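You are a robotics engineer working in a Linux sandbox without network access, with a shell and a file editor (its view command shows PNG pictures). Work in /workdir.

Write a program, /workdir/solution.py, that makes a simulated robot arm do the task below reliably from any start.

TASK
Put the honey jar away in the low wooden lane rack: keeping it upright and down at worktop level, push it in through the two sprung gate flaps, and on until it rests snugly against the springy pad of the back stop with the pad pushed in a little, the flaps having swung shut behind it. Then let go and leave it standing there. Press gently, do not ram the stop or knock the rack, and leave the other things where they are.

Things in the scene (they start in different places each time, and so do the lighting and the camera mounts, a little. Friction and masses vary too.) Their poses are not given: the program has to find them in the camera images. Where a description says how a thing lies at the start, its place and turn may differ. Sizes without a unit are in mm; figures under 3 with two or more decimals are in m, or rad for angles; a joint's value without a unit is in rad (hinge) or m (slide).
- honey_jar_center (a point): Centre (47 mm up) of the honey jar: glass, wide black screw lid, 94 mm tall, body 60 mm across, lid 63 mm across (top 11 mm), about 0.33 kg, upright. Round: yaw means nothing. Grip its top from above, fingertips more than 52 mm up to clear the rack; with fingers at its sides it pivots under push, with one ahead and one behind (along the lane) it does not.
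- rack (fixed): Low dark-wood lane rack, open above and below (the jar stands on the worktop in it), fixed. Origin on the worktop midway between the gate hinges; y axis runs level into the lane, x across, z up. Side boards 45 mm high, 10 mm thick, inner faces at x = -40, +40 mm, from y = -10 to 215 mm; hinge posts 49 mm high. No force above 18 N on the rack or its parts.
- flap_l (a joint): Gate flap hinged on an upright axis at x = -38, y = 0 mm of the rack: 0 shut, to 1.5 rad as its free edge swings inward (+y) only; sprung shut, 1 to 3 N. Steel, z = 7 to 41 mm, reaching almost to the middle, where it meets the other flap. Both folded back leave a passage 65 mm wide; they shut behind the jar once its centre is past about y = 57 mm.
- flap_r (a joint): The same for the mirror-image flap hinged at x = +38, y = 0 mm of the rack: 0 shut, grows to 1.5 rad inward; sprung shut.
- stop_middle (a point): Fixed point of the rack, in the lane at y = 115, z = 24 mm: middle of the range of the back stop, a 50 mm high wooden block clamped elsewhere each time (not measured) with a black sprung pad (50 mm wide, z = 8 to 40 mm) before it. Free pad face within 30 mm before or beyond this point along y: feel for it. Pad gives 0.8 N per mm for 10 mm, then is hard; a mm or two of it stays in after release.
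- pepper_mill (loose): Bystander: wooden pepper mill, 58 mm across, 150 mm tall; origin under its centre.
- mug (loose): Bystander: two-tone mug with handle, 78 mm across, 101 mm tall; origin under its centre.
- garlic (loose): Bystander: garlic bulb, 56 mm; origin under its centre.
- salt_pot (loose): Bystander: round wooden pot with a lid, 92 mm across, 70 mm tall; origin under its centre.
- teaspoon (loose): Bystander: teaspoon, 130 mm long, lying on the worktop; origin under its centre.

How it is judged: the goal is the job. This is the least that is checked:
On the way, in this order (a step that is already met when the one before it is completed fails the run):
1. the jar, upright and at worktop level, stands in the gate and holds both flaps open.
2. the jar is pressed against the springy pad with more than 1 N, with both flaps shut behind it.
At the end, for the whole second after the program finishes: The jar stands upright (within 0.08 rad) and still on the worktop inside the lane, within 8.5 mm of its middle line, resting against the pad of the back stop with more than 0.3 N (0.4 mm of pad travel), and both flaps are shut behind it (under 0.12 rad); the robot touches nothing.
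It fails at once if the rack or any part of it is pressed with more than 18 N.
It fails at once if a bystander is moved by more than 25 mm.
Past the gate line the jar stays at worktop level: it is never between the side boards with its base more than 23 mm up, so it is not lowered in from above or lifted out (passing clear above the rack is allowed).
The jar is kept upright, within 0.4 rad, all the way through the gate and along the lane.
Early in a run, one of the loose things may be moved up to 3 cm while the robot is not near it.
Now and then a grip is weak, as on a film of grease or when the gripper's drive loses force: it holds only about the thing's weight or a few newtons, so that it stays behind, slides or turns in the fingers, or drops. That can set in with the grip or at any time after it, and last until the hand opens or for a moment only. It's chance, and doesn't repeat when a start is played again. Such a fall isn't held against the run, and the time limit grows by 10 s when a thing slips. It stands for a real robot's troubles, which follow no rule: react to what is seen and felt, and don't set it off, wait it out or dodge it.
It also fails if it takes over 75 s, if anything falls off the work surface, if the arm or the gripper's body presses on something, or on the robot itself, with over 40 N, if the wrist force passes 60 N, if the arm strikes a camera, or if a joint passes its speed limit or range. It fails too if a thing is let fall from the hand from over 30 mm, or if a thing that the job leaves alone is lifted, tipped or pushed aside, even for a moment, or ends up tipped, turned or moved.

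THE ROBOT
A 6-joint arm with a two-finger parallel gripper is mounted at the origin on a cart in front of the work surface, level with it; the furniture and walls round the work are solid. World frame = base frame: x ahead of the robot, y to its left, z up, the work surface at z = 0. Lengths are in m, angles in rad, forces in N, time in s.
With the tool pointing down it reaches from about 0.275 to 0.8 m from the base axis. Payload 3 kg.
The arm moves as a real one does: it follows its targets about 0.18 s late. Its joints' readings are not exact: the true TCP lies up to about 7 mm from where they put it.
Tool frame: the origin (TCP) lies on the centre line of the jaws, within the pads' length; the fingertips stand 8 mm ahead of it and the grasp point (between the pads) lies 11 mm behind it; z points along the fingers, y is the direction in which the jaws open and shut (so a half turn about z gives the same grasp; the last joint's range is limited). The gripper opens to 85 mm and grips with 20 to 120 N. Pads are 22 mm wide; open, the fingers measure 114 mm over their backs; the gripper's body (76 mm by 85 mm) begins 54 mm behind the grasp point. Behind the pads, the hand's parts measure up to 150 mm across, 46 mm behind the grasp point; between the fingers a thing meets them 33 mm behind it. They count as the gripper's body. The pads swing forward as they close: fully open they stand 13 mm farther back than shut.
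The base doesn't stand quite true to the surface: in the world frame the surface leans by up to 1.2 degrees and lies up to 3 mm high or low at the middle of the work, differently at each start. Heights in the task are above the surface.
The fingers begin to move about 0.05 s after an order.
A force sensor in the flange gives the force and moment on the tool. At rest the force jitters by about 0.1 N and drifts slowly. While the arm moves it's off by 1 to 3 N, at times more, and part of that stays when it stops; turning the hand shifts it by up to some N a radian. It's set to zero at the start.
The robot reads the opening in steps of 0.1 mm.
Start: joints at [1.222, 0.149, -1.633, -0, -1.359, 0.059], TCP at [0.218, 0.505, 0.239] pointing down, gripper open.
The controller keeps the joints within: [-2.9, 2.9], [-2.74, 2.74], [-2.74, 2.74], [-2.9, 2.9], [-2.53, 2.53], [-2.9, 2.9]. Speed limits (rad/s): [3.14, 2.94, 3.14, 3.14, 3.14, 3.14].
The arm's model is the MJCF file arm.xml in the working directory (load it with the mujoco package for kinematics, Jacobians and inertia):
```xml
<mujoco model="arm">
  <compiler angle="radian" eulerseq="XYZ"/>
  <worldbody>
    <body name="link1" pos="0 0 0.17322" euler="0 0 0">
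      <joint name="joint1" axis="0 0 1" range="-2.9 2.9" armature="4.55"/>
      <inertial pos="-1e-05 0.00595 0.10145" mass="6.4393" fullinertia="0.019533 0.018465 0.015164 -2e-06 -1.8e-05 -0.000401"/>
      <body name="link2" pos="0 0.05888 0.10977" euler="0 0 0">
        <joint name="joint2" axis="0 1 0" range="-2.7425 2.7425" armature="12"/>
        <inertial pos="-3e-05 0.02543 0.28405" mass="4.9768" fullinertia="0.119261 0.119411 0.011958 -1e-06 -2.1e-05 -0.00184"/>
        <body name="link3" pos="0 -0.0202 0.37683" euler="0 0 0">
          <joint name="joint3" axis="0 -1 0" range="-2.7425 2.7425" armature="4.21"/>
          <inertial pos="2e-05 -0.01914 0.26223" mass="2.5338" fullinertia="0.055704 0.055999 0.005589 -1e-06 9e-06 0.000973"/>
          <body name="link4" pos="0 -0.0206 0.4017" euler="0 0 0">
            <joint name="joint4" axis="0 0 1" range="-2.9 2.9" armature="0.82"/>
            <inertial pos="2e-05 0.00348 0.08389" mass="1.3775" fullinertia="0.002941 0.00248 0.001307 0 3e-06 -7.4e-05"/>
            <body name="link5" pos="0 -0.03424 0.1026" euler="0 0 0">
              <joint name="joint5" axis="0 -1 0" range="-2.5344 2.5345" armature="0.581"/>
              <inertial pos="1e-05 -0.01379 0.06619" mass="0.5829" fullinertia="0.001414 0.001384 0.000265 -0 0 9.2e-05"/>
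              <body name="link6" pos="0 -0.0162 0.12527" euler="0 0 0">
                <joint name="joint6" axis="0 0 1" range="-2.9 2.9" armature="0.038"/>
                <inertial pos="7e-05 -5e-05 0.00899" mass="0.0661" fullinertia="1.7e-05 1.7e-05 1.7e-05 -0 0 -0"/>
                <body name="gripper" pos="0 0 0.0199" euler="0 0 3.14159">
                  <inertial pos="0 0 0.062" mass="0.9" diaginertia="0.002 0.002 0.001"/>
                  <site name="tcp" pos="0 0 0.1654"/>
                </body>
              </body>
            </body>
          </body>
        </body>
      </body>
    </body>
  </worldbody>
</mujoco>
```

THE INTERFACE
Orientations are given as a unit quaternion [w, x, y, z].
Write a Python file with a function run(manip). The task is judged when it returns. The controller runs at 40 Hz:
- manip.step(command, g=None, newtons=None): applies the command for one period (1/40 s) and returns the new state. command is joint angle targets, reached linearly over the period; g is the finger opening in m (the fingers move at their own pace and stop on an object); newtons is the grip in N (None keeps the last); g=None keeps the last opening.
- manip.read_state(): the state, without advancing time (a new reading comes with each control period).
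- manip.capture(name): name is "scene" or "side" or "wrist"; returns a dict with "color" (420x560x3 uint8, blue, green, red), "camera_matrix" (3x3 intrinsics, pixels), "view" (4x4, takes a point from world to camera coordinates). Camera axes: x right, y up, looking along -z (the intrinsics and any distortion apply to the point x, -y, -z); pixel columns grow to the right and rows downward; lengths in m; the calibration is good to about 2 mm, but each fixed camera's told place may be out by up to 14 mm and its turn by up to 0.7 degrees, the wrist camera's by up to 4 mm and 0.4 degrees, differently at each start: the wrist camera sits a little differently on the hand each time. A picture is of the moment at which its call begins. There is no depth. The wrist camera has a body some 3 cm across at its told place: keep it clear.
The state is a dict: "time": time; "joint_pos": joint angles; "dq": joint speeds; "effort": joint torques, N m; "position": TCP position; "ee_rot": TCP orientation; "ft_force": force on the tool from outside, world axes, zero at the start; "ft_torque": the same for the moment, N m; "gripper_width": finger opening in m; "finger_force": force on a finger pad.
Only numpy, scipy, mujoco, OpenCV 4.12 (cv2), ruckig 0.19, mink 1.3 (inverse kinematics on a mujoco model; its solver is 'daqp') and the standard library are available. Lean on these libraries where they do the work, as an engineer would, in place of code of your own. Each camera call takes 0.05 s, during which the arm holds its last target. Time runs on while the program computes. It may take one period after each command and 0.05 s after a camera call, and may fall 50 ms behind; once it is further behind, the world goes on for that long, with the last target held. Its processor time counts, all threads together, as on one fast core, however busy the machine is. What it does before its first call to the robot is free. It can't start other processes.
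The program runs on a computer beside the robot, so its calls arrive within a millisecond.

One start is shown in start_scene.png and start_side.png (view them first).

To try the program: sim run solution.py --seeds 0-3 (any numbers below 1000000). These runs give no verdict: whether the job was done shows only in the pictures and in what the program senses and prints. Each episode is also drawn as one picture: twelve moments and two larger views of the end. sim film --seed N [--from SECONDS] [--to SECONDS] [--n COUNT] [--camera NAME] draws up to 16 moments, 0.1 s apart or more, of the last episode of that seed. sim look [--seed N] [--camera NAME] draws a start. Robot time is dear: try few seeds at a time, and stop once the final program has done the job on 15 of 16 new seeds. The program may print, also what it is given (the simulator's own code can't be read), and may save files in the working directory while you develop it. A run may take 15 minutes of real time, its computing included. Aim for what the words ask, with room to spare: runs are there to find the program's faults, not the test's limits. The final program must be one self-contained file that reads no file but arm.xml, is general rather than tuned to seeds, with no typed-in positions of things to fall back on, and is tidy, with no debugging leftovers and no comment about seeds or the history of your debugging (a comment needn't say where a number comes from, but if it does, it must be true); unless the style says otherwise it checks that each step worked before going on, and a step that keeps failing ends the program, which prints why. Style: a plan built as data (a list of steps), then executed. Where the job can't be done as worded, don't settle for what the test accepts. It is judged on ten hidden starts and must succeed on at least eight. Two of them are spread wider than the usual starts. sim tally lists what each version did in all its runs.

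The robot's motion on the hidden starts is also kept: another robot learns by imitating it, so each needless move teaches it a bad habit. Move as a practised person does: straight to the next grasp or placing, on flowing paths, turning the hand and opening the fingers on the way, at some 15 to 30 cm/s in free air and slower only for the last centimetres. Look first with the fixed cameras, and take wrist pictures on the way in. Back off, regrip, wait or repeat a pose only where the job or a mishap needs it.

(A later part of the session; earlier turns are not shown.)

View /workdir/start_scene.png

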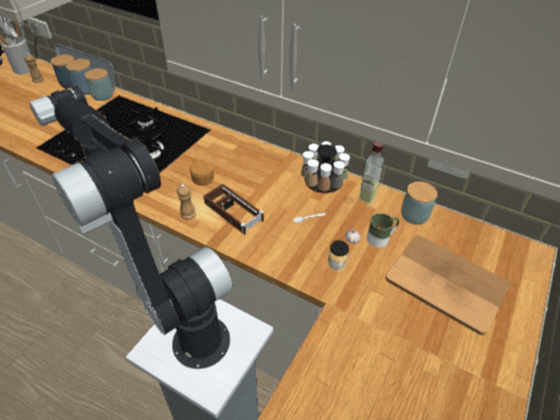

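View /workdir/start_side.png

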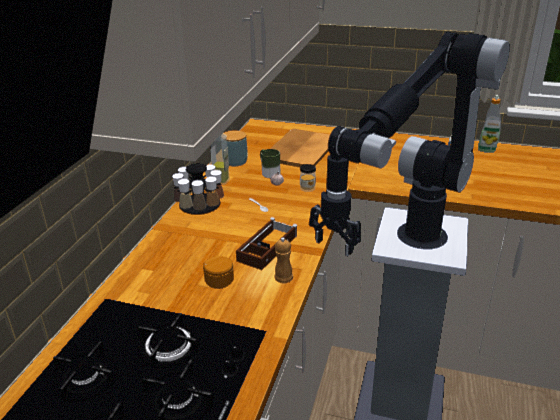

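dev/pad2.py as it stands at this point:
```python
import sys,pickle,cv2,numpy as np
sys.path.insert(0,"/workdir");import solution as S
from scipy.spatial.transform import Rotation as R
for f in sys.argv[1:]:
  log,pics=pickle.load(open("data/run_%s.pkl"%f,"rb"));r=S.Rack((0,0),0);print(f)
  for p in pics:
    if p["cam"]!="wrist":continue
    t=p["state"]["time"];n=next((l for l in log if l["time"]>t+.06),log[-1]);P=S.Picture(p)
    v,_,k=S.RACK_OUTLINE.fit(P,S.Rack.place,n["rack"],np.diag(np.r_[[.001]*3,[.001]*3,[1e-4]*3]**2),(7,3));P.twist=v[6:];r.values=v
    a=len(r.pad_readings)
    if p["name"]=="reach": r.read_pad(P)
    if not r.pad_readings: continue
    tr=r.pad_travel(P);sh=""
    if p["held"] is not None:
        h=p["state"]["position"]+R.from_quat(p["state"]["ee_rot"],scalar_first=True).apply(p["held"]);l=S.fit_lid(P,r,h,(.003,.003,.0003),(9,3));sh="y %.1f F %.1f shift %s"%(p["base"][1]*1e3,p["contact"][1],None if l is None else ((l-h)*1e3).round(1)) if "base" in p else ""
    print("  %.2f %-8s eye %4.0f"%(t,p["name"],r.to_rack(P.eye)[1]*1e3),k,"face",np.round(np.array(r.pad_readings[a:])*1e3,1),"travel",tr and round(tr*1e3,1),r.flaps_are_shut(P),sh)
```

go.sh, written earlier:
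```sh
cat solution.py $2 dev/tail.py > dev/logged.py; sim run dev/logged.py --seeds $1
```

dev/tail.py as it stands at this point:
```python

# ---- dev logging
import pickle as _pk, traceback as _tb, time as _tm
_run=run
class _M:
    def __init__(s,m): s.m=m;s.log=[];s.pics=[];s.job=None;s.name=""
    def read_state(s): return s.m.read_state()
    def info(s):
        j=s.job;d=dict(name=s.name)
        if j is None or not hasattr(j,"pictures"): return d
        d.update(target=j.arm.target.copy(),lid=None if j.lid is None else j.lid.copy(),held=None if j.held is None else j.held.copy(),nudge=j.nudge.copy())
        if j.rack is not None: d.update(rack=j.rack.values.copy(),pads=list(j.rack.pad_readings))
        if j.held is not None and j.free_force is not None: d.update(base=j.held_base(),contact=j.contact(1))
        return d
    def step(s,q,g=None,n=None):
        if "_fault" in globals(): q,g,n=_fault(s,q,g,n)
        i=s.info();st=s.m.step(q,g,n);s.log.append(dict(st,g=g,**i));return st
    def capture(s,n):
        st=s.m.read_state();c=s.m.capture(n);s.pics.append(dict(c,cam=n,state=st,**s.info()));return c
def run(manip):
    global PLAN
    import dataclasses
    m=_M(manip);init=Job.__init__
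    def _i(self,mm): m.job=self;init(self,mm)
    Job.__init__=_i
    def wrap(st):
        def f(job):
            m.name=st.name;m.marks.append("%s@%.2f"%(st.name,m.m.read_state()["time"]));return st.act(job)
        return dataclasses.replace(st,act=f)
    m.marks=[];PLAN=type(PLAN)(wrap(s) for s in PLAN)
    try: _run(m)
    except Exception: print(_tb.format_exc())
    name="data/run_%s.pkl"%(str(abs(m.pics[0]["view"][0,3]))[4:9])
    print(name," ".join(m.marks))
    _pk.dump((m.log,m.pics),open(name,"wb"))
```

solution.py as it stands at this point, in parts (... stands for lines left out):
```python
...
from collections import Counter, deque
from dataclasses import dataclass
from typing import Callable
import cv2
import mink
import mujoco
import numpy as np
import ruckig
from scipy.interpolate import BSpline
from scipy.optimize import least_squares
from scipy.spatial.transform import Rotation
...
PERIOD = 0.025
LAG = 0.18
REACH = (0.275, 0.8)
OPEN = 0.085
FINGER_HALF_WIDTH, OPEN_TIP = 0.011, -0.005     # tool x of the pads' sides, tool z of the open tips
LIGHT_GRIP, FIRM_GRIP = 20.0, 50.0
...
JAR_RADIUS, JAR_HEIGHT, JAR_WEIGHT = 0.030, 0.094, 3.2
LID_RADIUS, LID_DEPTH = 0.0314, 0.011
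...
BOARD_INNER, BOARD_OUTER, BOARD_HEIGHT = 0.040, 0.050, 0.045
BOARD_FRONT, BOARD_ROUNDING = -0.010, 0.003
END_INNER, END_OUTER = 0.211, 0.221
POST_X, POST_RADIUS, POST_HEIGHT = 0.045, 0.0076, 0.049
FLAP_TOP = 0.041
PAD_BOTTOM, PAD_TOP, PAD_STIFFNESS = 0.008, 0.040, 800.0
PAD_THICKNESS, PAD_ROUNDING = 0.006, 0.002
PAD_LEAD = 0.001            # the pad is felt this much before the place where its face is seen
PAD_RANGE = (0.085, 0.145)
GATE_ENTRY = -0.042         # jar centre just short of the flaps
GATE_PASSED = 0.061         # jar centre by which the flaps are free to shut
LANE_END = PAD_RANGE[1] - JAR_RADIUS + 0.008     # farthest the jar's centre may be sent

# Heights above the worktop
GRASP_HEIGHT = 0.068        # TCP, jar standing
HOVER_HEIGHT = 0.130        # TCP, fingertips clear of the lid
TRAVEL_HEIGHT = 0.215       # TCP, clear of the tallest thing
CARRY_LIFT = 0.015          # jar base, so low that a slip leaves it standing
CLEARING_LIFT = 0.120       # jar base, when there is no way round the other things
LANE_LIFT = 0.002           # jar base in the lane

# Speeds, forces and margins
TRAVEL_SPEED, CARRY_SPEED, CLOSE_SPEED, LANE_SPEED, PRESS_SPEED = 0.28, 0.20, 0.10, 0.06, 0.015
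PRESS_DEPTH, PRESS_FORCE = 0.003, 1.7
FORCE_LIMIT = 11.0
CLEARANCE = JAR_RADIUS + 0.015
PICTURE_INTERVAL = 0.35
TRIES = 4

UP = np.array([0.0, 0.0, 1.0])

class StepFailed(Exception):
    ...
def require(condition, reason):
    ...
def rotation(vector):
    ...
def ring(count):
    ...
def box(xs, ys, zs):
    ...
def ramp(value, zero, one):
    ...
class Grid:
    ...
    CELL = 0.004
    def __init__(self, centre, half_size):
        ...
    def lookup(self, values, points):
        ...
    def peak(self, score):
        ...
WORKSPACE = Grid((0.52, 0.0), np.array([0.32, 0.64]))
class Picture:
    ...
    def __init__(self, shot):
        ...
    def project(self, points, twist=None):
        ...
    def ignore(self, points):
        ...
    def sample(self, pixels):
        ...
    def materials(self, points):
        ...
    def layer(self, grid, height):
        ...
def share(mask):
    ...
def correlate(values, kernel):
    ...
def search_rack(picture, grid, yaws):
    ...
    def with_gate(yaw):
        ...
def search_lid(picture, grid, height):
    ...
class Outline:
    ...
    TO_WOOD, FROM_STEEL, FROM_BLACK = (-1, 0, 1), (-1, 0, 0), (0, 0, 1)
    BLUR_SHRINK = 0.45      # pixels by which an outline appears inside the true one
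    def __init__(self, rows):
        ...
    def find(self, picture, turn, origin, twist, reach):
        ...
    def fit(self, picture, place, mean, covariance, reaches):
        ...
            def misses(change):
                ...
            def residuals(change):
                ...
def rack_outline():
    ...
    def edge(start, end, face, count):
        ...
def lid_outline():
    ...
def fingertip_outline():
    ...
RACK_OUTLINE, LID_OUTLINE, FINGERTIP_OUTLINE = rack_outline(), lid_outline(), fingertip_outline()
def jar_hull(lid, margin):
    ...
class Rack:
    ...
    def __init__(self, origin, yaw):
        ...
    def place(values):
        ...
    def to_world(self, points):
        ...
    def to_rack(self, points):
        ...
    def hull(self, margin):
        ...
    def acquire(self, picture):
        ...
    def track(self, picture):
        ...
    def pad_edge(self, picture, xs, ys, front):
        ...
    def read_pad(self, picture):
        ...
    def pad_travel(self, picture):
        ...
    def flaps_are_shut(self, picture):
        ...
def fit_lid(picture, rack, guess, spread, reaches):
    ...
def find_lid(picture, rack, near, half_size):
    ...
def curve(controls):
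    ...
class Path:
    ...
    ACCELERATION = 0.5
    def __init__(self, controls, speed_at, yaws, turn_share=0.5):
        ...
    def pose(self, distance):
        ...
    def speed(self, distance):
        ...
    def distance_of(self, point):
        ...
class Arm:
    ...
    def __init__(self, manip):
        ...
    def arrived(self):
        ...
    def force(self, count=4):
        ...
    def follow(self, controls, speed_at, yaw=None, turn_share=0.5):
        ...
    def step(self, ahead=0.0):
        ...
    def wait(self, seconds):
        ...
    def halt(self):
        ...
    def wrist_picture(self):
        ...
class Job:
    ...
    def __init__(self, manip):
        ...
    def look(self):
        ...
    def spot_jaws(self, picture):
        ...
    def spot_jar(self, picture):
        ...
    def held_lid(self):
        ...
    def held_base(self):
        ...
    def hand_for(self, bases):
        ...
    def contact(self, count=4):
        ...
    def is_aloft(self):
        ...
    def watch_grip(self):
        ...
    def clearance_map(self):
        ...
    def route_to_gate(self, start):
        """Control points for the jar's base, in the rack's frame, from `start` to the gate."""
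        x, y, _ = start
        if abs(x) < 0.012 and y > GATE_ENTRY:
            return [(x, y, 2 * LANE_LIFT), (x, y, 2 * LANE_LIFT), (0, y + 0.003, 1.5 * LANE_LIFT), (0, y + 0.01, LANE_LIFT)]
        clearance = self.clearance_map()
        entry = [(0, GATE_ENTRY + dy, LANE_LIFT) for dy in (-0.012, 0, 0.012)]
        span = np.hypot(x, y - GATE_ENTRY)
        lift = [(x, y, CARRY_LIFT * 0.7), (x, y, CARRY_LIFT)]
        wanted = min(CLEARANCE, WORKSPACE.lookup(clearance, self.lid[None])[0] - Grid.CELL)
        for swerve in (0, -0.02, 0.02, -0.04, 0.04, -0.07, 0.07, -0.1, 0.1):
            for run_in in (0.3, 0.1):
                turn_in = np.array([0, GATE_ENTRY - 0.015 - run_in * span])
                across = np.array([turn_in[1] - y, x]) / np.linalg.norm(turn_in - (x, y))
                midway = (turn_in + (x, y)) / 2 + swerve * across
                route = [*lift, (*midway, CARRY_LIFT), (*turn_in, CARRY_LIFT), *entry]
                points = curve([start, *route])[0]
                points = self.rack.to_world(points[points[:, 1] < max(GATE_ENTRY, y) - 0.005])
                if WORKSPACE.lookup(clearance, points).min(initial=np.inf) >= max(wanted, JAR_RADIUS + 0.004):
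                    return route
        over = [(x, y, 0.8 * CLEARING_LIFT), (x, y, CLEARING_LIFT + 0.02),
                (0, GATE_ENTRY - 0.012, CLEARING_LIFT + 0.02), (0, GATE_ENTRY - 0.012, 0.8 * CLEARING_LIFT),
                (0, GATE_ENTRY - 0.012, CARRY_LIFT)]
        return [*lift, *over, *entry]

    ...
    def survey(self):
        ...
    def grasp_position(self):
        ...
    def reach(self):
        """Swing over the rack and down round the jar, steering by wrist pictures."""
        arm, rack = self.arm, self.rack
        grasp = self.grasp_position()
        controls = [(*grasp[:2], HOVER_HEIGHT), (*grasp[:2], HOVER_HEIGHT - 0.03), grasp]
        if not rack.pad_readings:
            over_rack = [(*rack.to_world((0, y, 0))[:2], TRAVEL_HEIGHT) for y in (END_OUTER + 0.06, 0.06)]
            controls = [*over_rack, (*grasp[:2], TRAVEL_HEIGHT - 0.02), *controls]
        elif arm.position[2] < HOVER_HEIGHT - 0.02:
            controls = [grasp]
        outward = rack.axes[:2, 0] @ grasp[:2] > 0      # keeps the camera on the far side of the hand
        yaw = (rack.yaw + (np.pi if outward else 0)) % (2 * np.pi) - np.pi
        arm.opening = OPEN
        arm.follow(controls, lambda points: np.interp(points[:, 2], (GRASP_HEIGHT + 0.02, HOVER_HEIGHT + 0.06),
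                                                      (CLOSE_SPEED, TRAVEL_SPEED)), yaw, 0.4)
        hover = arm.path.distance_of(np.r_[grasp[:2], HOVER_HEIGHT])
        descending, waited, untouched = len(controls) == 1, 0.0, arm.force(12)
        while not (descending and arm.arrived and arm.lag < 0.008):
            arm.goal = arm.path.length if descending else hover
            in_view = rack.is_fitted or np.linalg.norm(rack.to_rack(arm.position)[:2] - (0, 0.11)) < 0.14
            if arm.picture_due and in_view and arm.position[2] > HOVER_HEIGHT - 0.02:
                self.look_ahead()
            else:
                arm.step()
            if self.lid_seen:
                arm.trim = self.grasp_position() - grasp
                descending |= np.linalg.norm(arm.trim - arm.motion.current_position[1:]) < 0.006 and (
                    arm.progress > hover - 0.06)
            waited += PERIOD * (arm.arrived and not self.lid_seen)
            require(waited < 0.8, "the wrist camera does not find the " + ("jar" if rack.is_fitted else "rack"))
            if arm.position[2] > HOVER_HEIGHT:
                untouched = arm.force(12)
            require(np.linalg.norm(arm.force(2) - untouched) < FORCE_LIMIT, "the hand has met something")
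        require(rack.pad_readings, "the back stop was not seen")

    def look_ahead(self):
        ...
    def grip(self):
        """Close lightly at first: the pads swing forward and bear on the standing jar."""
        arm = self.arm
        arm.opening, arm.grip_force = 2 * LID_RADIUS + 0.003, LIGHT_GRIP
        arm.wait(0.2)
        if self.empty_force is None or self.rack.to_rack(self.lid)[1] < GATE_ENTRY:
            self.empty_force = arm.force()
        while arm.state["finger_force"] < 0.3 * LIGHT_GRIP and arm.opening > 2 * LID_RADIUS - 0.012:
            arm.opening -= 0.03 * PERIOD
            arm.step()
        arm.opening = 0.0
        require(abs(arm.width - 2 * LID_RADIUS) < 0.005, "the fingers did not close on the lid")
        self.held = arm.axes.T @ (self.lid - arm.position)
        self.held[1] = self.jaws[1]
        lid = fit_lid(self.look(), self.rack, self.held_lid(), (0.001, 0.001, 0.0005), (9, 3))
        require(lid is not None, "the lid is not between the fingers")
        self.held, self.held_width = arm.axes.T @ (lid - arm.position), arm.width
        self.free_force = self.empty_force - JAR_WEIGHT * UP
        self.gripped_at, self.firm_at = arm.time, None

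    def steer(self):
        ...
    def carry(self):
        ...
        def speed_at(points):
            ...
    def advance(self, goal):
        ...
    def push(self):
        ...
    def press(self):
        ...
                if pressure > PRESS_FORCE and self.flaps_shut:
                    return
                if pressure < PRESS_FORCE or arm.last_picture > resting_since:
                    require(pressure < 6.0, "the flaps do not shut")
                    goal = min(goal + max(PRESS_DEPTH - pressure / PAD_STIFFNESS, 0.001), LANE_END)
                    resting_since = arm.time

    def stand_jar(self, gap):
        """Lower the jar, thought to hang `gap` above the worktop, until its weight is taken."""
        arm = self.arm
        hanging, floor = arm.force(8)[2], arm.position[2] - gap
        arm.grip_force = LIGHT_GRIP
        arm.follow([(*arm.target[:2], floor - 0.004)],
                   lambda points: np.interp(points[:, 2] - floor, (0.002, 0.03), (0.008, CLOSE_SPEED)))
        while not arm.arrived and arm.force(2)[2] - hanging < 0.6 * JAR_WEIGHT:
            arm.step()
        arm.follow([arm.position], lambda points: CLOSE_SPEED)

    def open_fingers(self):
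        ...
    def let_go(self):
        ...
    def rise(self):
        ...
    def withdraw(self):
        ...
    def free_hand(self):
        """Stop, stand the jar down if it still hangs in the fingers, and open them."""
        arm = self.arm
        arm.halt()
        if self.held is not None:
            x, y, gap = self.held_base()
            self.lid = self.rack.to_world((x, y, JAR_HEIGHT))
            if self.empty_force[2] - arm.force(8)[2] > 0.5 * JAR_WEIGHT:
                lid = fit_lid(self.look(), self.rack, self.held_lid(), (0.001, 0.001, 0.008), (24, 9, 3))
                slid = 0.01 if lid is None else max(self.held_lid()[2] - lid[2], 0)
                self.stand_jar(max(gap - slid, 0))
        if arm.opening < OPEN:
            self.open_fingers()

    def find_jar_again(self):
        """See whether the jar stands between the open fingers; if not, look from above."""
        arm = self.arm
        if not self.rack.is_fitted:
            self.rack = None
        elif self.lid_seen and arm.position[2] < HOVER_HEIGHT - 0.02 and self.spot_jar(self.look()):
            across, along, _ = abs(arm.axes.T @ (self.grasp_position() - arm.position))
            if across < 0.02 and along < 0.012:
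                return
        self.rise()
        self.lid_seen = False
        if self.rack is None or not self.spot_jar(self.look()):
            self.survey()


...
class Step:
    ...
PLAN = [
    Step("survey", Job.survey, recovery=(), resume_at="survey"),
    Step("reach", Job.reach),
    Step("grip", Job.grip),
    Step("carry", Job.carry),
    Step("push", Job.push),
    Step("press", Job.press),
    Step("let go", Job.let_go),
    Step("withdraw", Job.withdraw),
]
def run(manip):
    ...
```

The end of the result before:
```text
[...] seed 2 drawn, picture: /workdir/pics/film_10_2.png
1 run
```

```bash
cd /workdir; python - <<'E'
s=open("solution.py").read()
def rep(a,b,n=1):
    global s
    assert s.count(a)>=1,a
    s=s.replace(a,b)
def between(a,b,new):
    global s
    i=s.index(a);j=s.index(b,i);s=s[:i]+new+s[j:]
rep("GRASP_HEIGHT = 0.068 ","GRASP_HEIGHT = 0.072 ")
rep("PRESS_DEPTH, PRESS_FORCE = 0.003, 1.7\n","SINK_SPEED, EASE_SPEED = 0.010, 0.012       # hand going down and fingers opening, on release\nPRESS_DEPTH, PRESS_FORCE = 0.003, 1.7\n")
between("    def stand_jar","    def rise",'''    def release(self, gap, spring_back):
        """Stand the jar down from `gap` above the worktop and let it follow the fingers for `spring_back`.

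        A quick release would let the spring flick the jar away. The pads swing up as they open
        and would tilt it, so the hand keeps sinking meanwhile.
        """
        arm = self.arm
        hanging, floor = arm.force(8)[2], arm.position[2] - gap
        arm.follow([(*arm.target[:2], floor - 0.014)],
                   lambda points: np.interp(points[:, 2] - floor, (0.003, 0.03), (SINK_SPEED, CLOSE_SPEED)))
        while gap > 0 and arm.position[2] > floor - 0.0015 and arm.force(1)[2] - hanging < 0.8 * JAR_WEIGHT:
            arm.step()
        loose = max(arm.width, 2 * LID_RADIUS)
        for opening in np.arange(loose, min(loose + 2 * spring_back, OPEN), EASE_SPEED * PERIOD):
            arm.opening = opening
            arm.step()
        arm.opening, arm.goal, self.held = OPEN, arm.progress, None

    def let_go(self):
        _, y, gap = self.held_base()
        self.lid = self.held_lid()
        self.release(max(gap, 0.001), max(y - self.rack.touch, PRESS_DEPTH) + 0.0005)
        self.arm.wait(0.125)
        require(self.arm.width > 2 * LID_RADIUS + 0.01, "the fingers did not open")

''')
between("            if self.empty_force[2] - arm.force(8)[2]","    def find_jar_again",'''            if self.empty_force[2] - arm.force(8)[2] > 0.5 * JAR_WEIGHT:
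                lid = fit_lid(self.look(), self.rack, self.held_lid(), (0.001, 0.001, 0.008), (24, 9, 3))
                gap -= 0.01 if lid is None else max(self.held_lid()[2] - lid[2], 0)
            else:
                gap = 0.0
            self.release(max(gap, 0), PRESS_DEPTH if y > GATE_ENTRY else 0.001)
        arm.opening = OPEN
        arm.wait(0.3)

''')
rep("len(controls) == 1, 0.0, arm.force(12)","len(controls) == 1, 0.0, arm.force()")
rep("        while arm.state[\"finger_force\"] < 0.3","        arm.follow([arm.target[:3] + 0.002 * UP], lambda points: PRESS_SPEED)\n        while arm.state[\"finger_force\"] < 0.3")
rep("[(x, y, 2 * LANE_LIFT), (x, y, 2 * LANE_LIFT), (0, y + 0.003, 1.5 * LANE_LIFT), (0, y + 0.01, LANE_LIFT)]","[(x, y, 2 * LANE_LIFT), (0, y + 0.003, 2 * LANE_LIFT), (0, y + 0.01, LANE_LIFT)]")
open("solution.py","w").write(s)
s=open("dev/tail.py").read()
s=s.replace("(m.log,m.pics)","(m.log,m.pics[:55])").replace("_run=run","_run=run;TRIES=globals().get('_TRIES',2)")
open("dev/tail.py","w").write(s)
E
echo "_TRIES=1" > dev/one.py; sh dev/go.sh 2 dev/one.py;  python dev/show.py 92649 9.5 11.2 2 | cut -c1-110; python dev/pad2.py 92649 | tail -7
```

```text
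seed 2: ran (14.41 s, 0.08 s of it while the program computed)
  peaks (forces smoothed over 0.04 s; joint_speed as a share of its limit): {'wrist_N': 13.35, 'joint_speed': 0.33}
  printed:
    Step 'withdraw' failed at 11.8 s: the jar does not rest against the pad.
    Giving up: step 'withdraw' has failed 1 times.
    data/run_92649.pkl survey@0.00 reach@0.13 grip@4.33 carry@4.78 push@6.88 press@9.16 let go@9.63 withdraw@10.86
seed 2 drawn, picture: /workdir/pics/film_11_2.png
1 run
9.51 press   [473.3 141.4  70.5] w61.7 ff56 [-0.1 92.7  1.9] c [-0.1 -2.5  1.4] n [0.0 0.0]
9.56 press   [473.3 141.6  70.5] w61.7 ff56 [-0.1 92.9  1.9] c [ 0.2 -2.9  1.7] n [0.0 0.0]
9.61 press   [473.3 141.6  70.5] w61.7 ff56 [-0.1 93.0  1.9] c [ 0.2 -2.8  1.4] n [0.0 0.0]
9.66 let go  [473.3 141.6  70.5] w61.7 ff56 [-0.1 93.0  2.0] c [ 0.0 -2.9  1.5] n [0.0 0.0]
9.71 let go  [473.3 141.7  70.5] w61.7 ff56 [-0.1 93.1  2.0] c [ 0.2 -2.8  1.5] n [0.0 0.0]
9.76 let go  [473.3 141.7  70.5] w61.7 ff56 [-0.1 93.1  2.0] c [-0.1 -3.1  1.2] n [0.0 0.0]
9.81 let go  [473.3 141.7  70.5] w61.7 ff56 [-0.1 93.1  2.0] c [ 0.1 -2.9  1.4] n [0.0 0.0]
9.86 let go  [473.3 141.7  70.5] w61.7 ff56 [-0.2 93.1  1.9] c [ 0.1 -3.0  1.5] n [0.0 0.0]
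9.91 let go  [473.1 141.7  70.1] w61.7 ff56 [-0.2 93.1  1.7] c [ 0.3 -2.6  1.4] n [0.0 0.0]
9.96 let go  [472.9 141.6  69.6] w61.7 ff56 [-0.4 93.0  1.2] c [ 0.5 -2.9  1.2] n [0.0 0.0]
10.01 let go  [472.7 141.5  69.1] w61.7 ff56 [-0.5 92.9  0.8] c [ 0.4 -2.5  1.5] n [0.0 0.0]
10.06 let go  [472.6 141.5  68.7] w61.7 ff56 [-0.7 92.8  0.3] c [ 0.5 -2.0  1.8] n [0.0 0.0]
10.11 let go  [472.8 141.6  68.3] w61.7 ff56 [-0.7 92.8 -0.1] c [ 0.5 -2.4  1.6] n [0.0 0.0]
10.16 let go  [473.1 141.7  68.1] w61.7 ff57 [-0.4 93.0 -0.4] c [-2.1 -3.8 10.1] n [0.0 0.0]
10.21 let go  [473.1 141.7  67.9] w62.6 ff17 [-0.3 93.1 -0.5] c [-4.1 -4.7 19.8] n [0.0 0.0]
10.26 let go  [473.5 141.9  67.5] w63.4 ff2 [-0.1 93.2 -0.8] c [-2.5 -4.0  8.5] n [0.0 0.0]
10.31 let go  [474.0 142.1  67.1] w63.9 ff2 [ 0.2 93.4 -1.3] c [-0.5 -2.8  5.8] n [0.0 0.0]
10.36 let go  [474.4 142.2  66.6] w64.6 ff1 [ 0.7 93.7 -1.8] c [-0.3 -2.8  5.7] n [0.0 0.0]
10.41 let go  [474.7 142.3  66.1] w65.1 ff1 [ 0.9 93.9 -2.2] c [-0.6 -2.0  5.5] n [0.0 0.0]
10.46 let go  [474.9 142.4  65.7] w65.8 ff1 [ 1.2 94.0 -2.7] c [-0.3 -2.2  5.4] n [0.0 0.0]
10.51 let go  [475.2 142.5  65.3] w66.3 ff1 [ 1.4 94.1 -3.1] c [-0.5 -2.1  4.7] n [0.0 0.0]
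10.56 let go  [475.4 142.6  64.9] w66.9 ff1 [ 1.6 94.2 -3.5] c [-0.5 -1.8  4.7] n [0.0 0.0]
10.61 let go  [475.6 142.7  64.5] w67.6 ff1 [ 1.7 94.4 -3.9] c [-0.0 -1.9  4.6] n [0.0 0.0]
10.66 let go  [475.7 142.7  64.1] w68.1 ff1 [ 1.9 94.5 -4.3] c [-0.5 -1.6  4.0] n [0.0 0.0]
10.71 let go  [475.7 142.7  63.5] w68.8 ff1 [ 2.1 94.6 -4.7] c [ 0.1 -0.8  4.3] n [0.0 0.0]
10.76 let go  [475.4 142.6  62.7] w69.3 ff0 err [1.9 0.8 3.0] [-2.1 -1.5  0.8]
10.81 let go  [474.9 142.4  61.8] w72.0 ff0 err [1.4 0.6 2.0] [-2.1 -0.8  0.5]
10.86 let go  [474.4 142.3  61.0] w78.7 ff0 err [0.9 0.4 1.1] [-2.2 -1.1  0.5]
10.91 withdra [474.1 142.2  60.4] w84.4 ff0 err [0.6 0.3 0.3] [-1.9 -1.4  0.3]
10.96 withdra [473.9 142.1  60.2] w85.0 ff0 err [ 0.4  0.2 -1.6] [-1.7 -1.4  0.1]
11.01 withdra [473.8 142.1  60.1] w85.0 ff0 err [ 0.3  0.2 -5.4] [-1.9 -1.3  0.4]
11.06 withdra [473.8 142.1  60.1] w85.0 ff0 err [  0.3   0.2 -11.0] [-1.8 -1.3  0.1]
11.11 withdra [473.8 142.0  60.1] w85.0 ff0 err [  0.3   0.2 -18.7] [-1.6 -0.9  0.3]
11.16 withdra [472.6 141.6  61.1] w85.0 ff0 err [ -0.9  -0.3 -27.2] [-1.4 -0.5 -0.6]
  7.73 push     eye   -2 28 face [] travel None False y 12.7 F -2.8 shift [-0.2  0.3 -0.1]
  8.13 push     eye   22 29 face [] travel -0.2 False y 36.6 F -1.0 shift [-0.1  0.3  0. ]
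  8.53 push     eye   46 33 face [] travel -0.4 True y 60.4 F -0.1 shift [-0.1  0.3  0. ]
  8.93 push     eye   68 42 face [] travel -0.3 True y 82.2 F 0.4 shift [-0.2  0.3 -0.1]
  9.31 press    eye   76 48 face [] travel 0.7 True y 90.6 F -1.2 shift [-0.2  0.3 -0.1]
  11.78 withdraw eye   79 80 face [] travel -0.0 True 
  13.06 withdraw eye   78 80 face [] travel -0.0 True
```

```bash
cd /workdir; python - <<'E'
s=open("solution.py").read()
def rep(a,b,n=1):
    global s
    assert s.count(a)>=1,a
    s=s.replace(a,b)
def between(a,b,new):
    global s
    i=s.index(a);j=s.index(b,i);s=s[:i]+new+s[j:]
between("    def release","    def rise",'''    def release(self, gap, rest):
        """Stand the jar down from `gap` above the worktop and ease it back to `rest` along the lane.

        A quick release would let the spring flick the jar away. The pads swing up as they open
        and would tilt it, so the hand keeps sinking meanwhile.
        """
        arm = self.arm
        hanging, floor = arm.force(8)[2], arm.position[2] - gap
        arm.follow([(*arm.target[:2], floor - 0.006)],
                   lambda points: np.interp(points[:, 2] - floor, (0.003, 0.03), (SINK_SPEED, CLOSE_SPEED)))
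        while gap > 0 and arm.position[2] > floor - 0.0015 and arm.force(1)[2] - hanging < 0.8 * JAR_WEIGHT:
            arm.step()
        arm.opening = max(arm.width, 2 * LID_RADIUS)
        while arm.opening < OPEN and arm.width / 2 - LID_RADIUS < self.held_base()[1] - rest:
            arm.step()
            arm.opening += EASE_SPEED * PERIOD
        arm.opening, arm.goal, self.held = OPEN, arm.progress, None

    def let_go(self):
        self.lid = self.held_lid()
        self.release(max(self.held_base()[2], 0.001), self.rack.touch)
        self.arm.wait(0.125)
        require(self.arm.width > 2 * LID_RADIUS + 0.01, "the fingers did not open")

''')
rep("PRESS_DEPTH if y > GATE_ENTRY else 0.001)","y - PRESS_DEPTH if y > GATE_ENTRY else np.inf)")
open("solution.py","w").write(s)
E
sh dev/go.sh 2-3 dev/one.py;  python dev/show.py 92649 9.9 11.4 2 | cut -c1-110; python dev/pad2.py 92649 | tail -5;python dev/pad2.py 38209 | tail -6
```

```text
seed 2: ran (8.1 s, 0.07 s of it while the program computed)
  peaks (forces smoothed over 0.04 s; joint_speed as a share of its limit): {'wrist_N': 13.0, 'joint_speed': 0.33}
  printed:
    Step 'carry' failed at 5.2 s: the grip has gone weak.
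    Giving up: step 'carry' has failed 1 times.
    data/run_92649.pkl survey@0.00 reach@0.12 grip@4.33 carry@4.78
seed 3: ran (12.85 s, 0.07 s of it while the program computed)
  peaks (forces smoothed over 0.04 s; joint_speed as a share of its limit): {'wrist_N': 11.88, 'joint_speed': 0.2}
  printed:
    The jar is put away, 0.2 mm off the middle line, the pad in by 0.6 mm.
    data/run_38209.pkl survey@0.00 reach@0.12 grip@4.62 carry@5.08 push@7.00 press@8.80 let go@9.28 withdraw@10.55
seed 2 drawn, picture: /workdir/pics/film_13_2.png
seed 3 drawn, picture: /workdir/pics/film_13_3.png
2 run
  3.88 reach    eye -264 0 face [] travel None False 
  4.72 grip     eye -265 0 face [] travel None False 
  5.10 carry    eye -265 0 face [] travel None False y -249.4 F -1.0 shift [ 1.7 -0.8 -0.1]
  5.97 carry    eye -253 0 face [] travel None False y -238.2 F 0.0 shift None
  6.75 carry    eye -254 0 face [] travel None False 
  7.67 push     eye  -11 28 face [] travel -0.4 False y -0.1 F -4.3 shift [-0.  -0.  -0.3]
  8.05 push     eye   12 29 face [] travel -0.3 False y 22.7 F -2.2 shift [-0.  -0.  -0.2]
  8.45 push     eye   36 31 face [] travel -0.3 False y 46.5 F 0.2 shift [-0.1  0.1 -0.5]
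  8.82 press    eye   48 35 face [] travel -0.3 True y 58.3 F 0.0 shift [-0.1  0.2 -0.4]
  9.20 press    eye   52 36 face [] travel 3.1 True y 62.5 F -3.0 shift [-0.1  0.1 -0.3]
  11.50 withdraw eye   53 78 face [] travel 0.6 True
```

```bash
cd /workdir; python dev/show.py 38209 9.2 10.8 2 | cut -c1-110; python dev/show.py 92649 4.7 7 2 | cut -c1-170
```

View /workdir/pics/z.png

```text
9.20 press   [495.4  -5.3  67.0] w61.6 ff56 [ 0.3 62.4  2.0] c [-0.0 -2.8 -0.7] n [0.0 0.0]
9.30 let go  [495.4  -5.1  67.0] w61.6 ff56 [ 0.4 62.6  2.0] c [-0.3 -3.1 -1.0] n [0.0 0.0]
9.35 let go  [495.4  -5.1  67.0] w61.6 ff56 [ 0.4 62.7  2.0] c [-0.3 -3.0 -0.8] n [0.0 0.0]
9.40 let go  [495.4  -5.1  67.0] w61.6 ff56 [ 0.4 62.7  2.0] c [-0.1 -2.9 -1.0] n [0.0 0.0]
9.45 let go  [495.4  -5.1  67.0] w61.6 ff56 [ 0.4 62.7  2.0] c [-0.3 -2.9 -0.8] n [0.0 0.0]
9.50 let go  [495.4  -5.0  67.0] w61.6 ff56 [ 0.4 62.8  2.0] c [-0.2 -3.2 -0.9] n [0.0 0.0]
9.55 let go  [495.3  -5.0  67.0] w61.6 ff56 [ 0.4 62.8  2.0] c [-0.2 -3.3 -1.0] n [0.0 0.0]
9.60 let go  [495.1  -5.0  66.8] w61.6 ff56 [ 0.2 62.8  1.9] c [ 0.2 -3.1  1.4] n [0.0 0.0]
9.65 let go  [494.8  -5.0  66.6] w61.6 ff56 [-0.1 62.8  1.7] c [ 0.6 -2.8  1.3] n [0.0 0.0]
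9.70 let go  [494.9  -5.0  66.5] w61.6 ff56 [-0.2 62.8  1.5] c [ 0.4 -3.3  1.3] n [0.0 0.0]
9.75 let go  [495.3  -5.0  66.3] w61.6 ff56 [ 0.1 62.8  1.4] c [ 0.0 -3.1  1.4] n [0.0 0.0]
9.80 let go  [495.6  -5.0  66.2] w61.6 ff56 [ 0.4 62.8  1.3] c [-0.3 -3.0  1.6] n [0.0 0.0]
9.85 let go  [495.7  -4.9  66.1] w61.6 ff56 [ 0.6 62.8  1.1] c [-0.5 -3.0  1.2] n [0.0 0.0]
9.90 let go  [495.8  -4.9  65.6] w61.6 ff56 [ 0.7 62.8  0.9] c [-0.7 -3.1  1.5] n [0.0 0.0]
9.95 let go  [495.8  -4.9  64.6] w63.0 ff6 [ 0.7 62.9  0.1] c [ 0.1 -3.0  2.0] n [0.0 0.0]
10.00 let go  [495.9  -4.9  63.8] w63.7 ff2 [ 0.8 62.9 -0.8] c [ 0.7 -3.8  6.2] n [0.0 0.0]
10.05 let go  [495.9  -4.9  62.9] w64.2 ff1 [ 0.8 62.9 -1.7] c [ 0.0 -1.8  5.5] n [0.0 0.0]
10.10 let go  [495.8  -4.9  62.1] w64.8 ff1 [ 0.8 62.9 -2.5] c [ 0.5 -0.5  4.5] n [0.0 0.0]
10.15 let go  [495.8  -4.9  61.4] w65.5 ff0 [ 0.8 62.9 -3.3] c [ 0.1 -0.5  4.4] n [0.0 0.0]
10.20 let go  [495.7  -4.9  60.7] w66.0 ff0 [ 0.8 62.9 -4.0] c [ 0.3 -0.6  4.6] n [0.0 0.0]
10.25 let go  [495.4  -4.9  59.9] w66.7 ff1 [ 0.5 62.9 -4.8] c [ 0.8 -0.8  4.6] n [0.0 0.0]
10.30 let go  [495.0  -4.9  59.4] w67.2 ff0 [ 0.1 62.8 -5.4] c [ 0.7 -1.1  4.1] n [0.0 0.0]
10.35 let go  [494.9  -4.9  59.1] w67.9 ff0 [-0.1 62.8 -5.8] c [-0.1 -0.7  3.9] n [0.0 0.0]
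10.40 let go  [494.8  -4.9  59.0] w68.4 ff0 [-0.2 62.8 -6.0] c [ 0.3 -0.7  3.5] n [0.0 0.0]
10.45 let go  [494.8  -4.9  59.0] w69.0 ff0 err [-0.2  0.0 -0.1] [ 0.3 -1.7 -0.2]
10.50 let go  [494.8  -4.9  58.9] w71.8 ff0 err [-0.2  0.0 -0.1] [ 0.2 -1.6  0.4]
10.55 let go  [494.8  -4.9  58.9] w78.5 ff0 err [-0.2  0.0 -0.1] [ 0.1 -1.7 -0.2]
10.60 withdra [494.9  -4.9  58.9] w84.2 ff0 err [-0.1  0.0 -0.3] [ 0.3 -1.5  0.1]
10.65 withdra [494.9  -4.9  58.9] w85.0 ff0 err [-0.1  0.0 -2.0] [ 0.0 -1.6 -0.3]
10.70 withdra [494.9  -4.9  58.9] w85.0 ff0 err [-0.1  0.0 -5.7] [ 0.3 -1.7  0.0]
10.75 withdra [494.9  -4.9  58.9] w85.0 ff0 err [ -0.1   0.0 -11.3] [ 0.2 -1.7 -0.2]
10.80 withdra [494.8  -4.9  59.0] w85.0 ff0 err [ -0.2   0.0 -19.0] [ 0.6 -1.4 -0.2]
pic 9.20 [495.5 -67.2  -4.8   5.9   7.2  -5.8   3.7   1.0  -5.4] lid [ 486.9 -318.8   86.1] held [ -0.4   0.1 
4.70 grip    [ 502.2 -217.1   62.6] w62.6 ff19 err [-0.0 -0.9 -1.4] [-3.2 -0.4 12.7]
4.80 carry   [ 502.2 -217.1   62.6] w62.6 ff19 [ 103.7 -249.8   -1.1] c [-1.3  0.4 16.1] n [0.0 0.0]
4.85 carry   [ 502.2 -217.1   62.6] w62.6 ff19 [ 103.7 -249.8   -1.1] c [-1.3  0.5 16.1] n [0.0 0.0]
4.90 carry   [ 502.1 -217.0   62.4] w62.5 ff23 [ 103.7 -249.9   -1.0] c [-1.2  0.3 16.2] n [0.0 0.0]
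4.95 carry   [ 502.1 -217.0   62.5] w62.5 ff23 [ 103.6 -249.8   -1.2] c [ 0.3 -0.4  2.2] n [0.0 0.0]
5.00 carry   [ 501.8 -216.9   62.5] w62.5 ff23 [ 103.6 -249.8   -1.2] c [ 0.9 -0.5  1.9] n [0.0 0.0]
5.05 carry   [ 500.4 -216.4   63.6] w62.5 ff22 [ 102.6 -249.7   -0.8] c [ 0.8 -0.6  0.1] n [0.0 0.0]
5.10 carry   [ 499.5 -216.1   66.6] w62.5 ff21 [ 101.3 -249.5    1.3] c [ 0.2 -0.3 -0.2] n [0.0 0.0]
5.20 carry   [ 498.4 -212.4   73.5] w62.5 ff18 [  99.8 -247.4    8.3] c [ 0.8 -1.7  0.8] n [0.0 0.0]
5.25 carry   [ 496.5 -208.2   75.7] w61.4 ff49 [  97.6 -244.3   10.9] c [ 1.0 -1.7  0.9] n [0.0 0.0]
5.30 carry   [ 493.3 -202.0   76.9] w61.2 ff56 [  94.0 -239.7   12.5] c [ 1.3 -0.4 -0.8] n [0.0 0.0]
5.35 carry   [ 488.9 -194.6   77.5] w61.2 ff56 [  88.7 -233.7   13.3] c [ 0.7 -0.2 -0.8] n [0.0 0.0]
5.40 carry   [ 484.9 -187.9   77.9] w61.2 ff56 [  83.0 -227.6   13.7] c [-0.9  0.6 -0.7] n [0.0 0.0]
5.45 carry   [ 482.5 -183.5   78.5] w61.2 ff56 [  78.5 -222.7   14.1] c [-1.4  1.1  0.0] n [0.0 0.0]
5.50 carry   [ 482.4 -182.5   79.2] w61.2 ff56 [  76.8 -220.3   14.8] c [-1.1  0.6 -0.2] n [0.0 0.0]
5.55 carry   [ 483.4 -183.1   79.4] w61.2 ff56 [  77.1 -220.2   15.0] c [-2.0 -1.0 -1.1] n [0.0 0.0]
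5.60 carry   [ 486.8 -186.4   79.9] w61.2 ff56 [  79.7 -221.5   15.5] c [-2.2  1.5  0.2] n [0.0 0.0]
5.65 carry   [ 491.2 -191.5   80.2] w61.2 ff56 [  84.6 -225.0   16.1] c [-0.5  0.4  0.7] n [0.0 0.0]
5.70 carry   [ 494.6 -196.3   79.8] w61.2 ff56 [  89.6 -229.2   16.1] c [ 1.1 -0.8  0.1] n [0.0 0.0]
5.75 carry   [ 496.1 -199.7   79.0] w61.2 ff56 [  92.9 -232.7   15.5] c [ 1.3 -0.9  0.8] n [0.0 0.0]
5.80 carry   [ 496.4 -201.6   78.0] w61.2 ff56 [  94.3 -235.0   14.6] c [ 0.6 -0.9  0.6] n [0.0 0.0]
5.85 carry   [ 495.8 -202.6   77.4] w61.2 ff56 [  94.4 -236.5   13.8] c [ 0.3 -0.4  0.2] n [0.0 0.0]
5.90 carry   [ 495.2 -203.1   77.2] w61.2 ff56 [  94.0 -237.3   13.4] c [ 0.0 -0.6  0.2] n [0.0 0.0]
5.95 carry   [ 495.1 -203.5   77.3] w61.2 ff56 [  93.7 -237.8   13.4] c [-0.7 -0.5  0.4] n [0.0 0.0]
6.05 carry   [ 495.5 -204.1   77.7] w61.2 ff56 [  93.9 -238.2   13.5] c [-0.2  0.0  0.2] n [0.0 0.0]
6.10 carry   [ 495.6 -204.3   77.9] w61.2 ff56 [  94.3 -238.6   13.9] c [-0.1 -0.1  0.4] n [0.0 0.0]
6.15 carry   [ 495.7 -204.4   78.0] w61.2 ff56 [  94.4 -238.7   14.1] c [0.1 0.0 0.1] n [0.0 0.0]
6.20 carry   [ 495.7 -204.5   77.9] w61.2 ff56 [  94.5 -238.8   14.1] c [-0.1  0.1  0.6] n [0.0 0.0]
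6.25 carry   [ 495.5 -204.5   77.4] w61.2 ff56 [  94.4 -238.8   13.8] c [0.0 0.0 0.3] n [0.0 0.0]
6.30 carry   [ 495.3 -204.4   76.9] w61.2 ff56 [  94.2 -238.8   13.3] c [ 0.3 -0.5  0.0] n [0.0 0.0]
6.35 carry   [ 495.1 -204.4   76.4] w61.2 ff56 [  94.0 -238.9   12.8] c [ 0.4 -0.3  0.1] n [0.0 0.0]
6.40 carry   [ 494.9 -204.4   75.9] w61.2 ff56 [  93.9 -238.9   12.3] c [ 0.2 -0.1 -0.0] n [0.0 0.0]
6.45 carry   [ 494.8 -204.4   75.7] w61.2 ff57 err [-0.7  0.2  2.2] [-3.8 -1.1 11.5]
6.50 carry   [ 494.6 -204.3   75.4] w63.7 ff0 err [-0.9  0.3  1.7] [-3.4 -0.5 -2.2]
6.55 carry   [ 494.7 -204.4   75.1] w70.5 ff0 err [-0.8  0.3  1.3] [-2.2 -0.8 -0.7]
6.60 carry   [ 495.1 -204.5   74.7] w77.3 ff0 err [-0.4  0.1  0.9] [-2.5 -1.5 -0.2]
6.65 carry   [ 495.5 -204.6   74.5] w83.6 ff0 err [-0.0 -0.0  0.7] [-2.2 -1.2  0.0]
6.70 carry   [ 495.7 -204.7   74.5] w85.0 ff0 err [ 0.1 -0.1  0.7] [-1.9 -1.0  0.1]
6.75 carry   [ 495.8 -204.8   74.4] w85.0 ff0 err [ 0.3 -0.1  0.7] [-1.8 -0.8  0.2]
pic 4.72 [ 449.7   51.2   -4.5 -216.1   11.5    3.6   -0.2    2.2   -3.4] lid [ 498.2 -215.4   84.4] held [ -4.6   0.1 -22.6] [121.3]
pic 5.10 [ 449.7   51.2   -4.5 -216.1   11.5    3.6   -0.2    2.2   -3.4] lid [ 498.2 -215.4   84.4] held [ -4.6   0.1 -22.6] [121.3]
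pic 5.97 [ 449.7   51.2   -4.5 -216.1   11.5    3.6   -0.2    2.2   -3.4] lid [ 490.6 -202.4   86.4] held [ -4.6   0.1 -22.6] [121.3]
pic 6.75 [ 449.7   51.2   -4.5 -216.1   11.5    3.6   -0.2    2.2   -3.4] lid [ 490.6 -202.4   86.4] held None [121.3]
```

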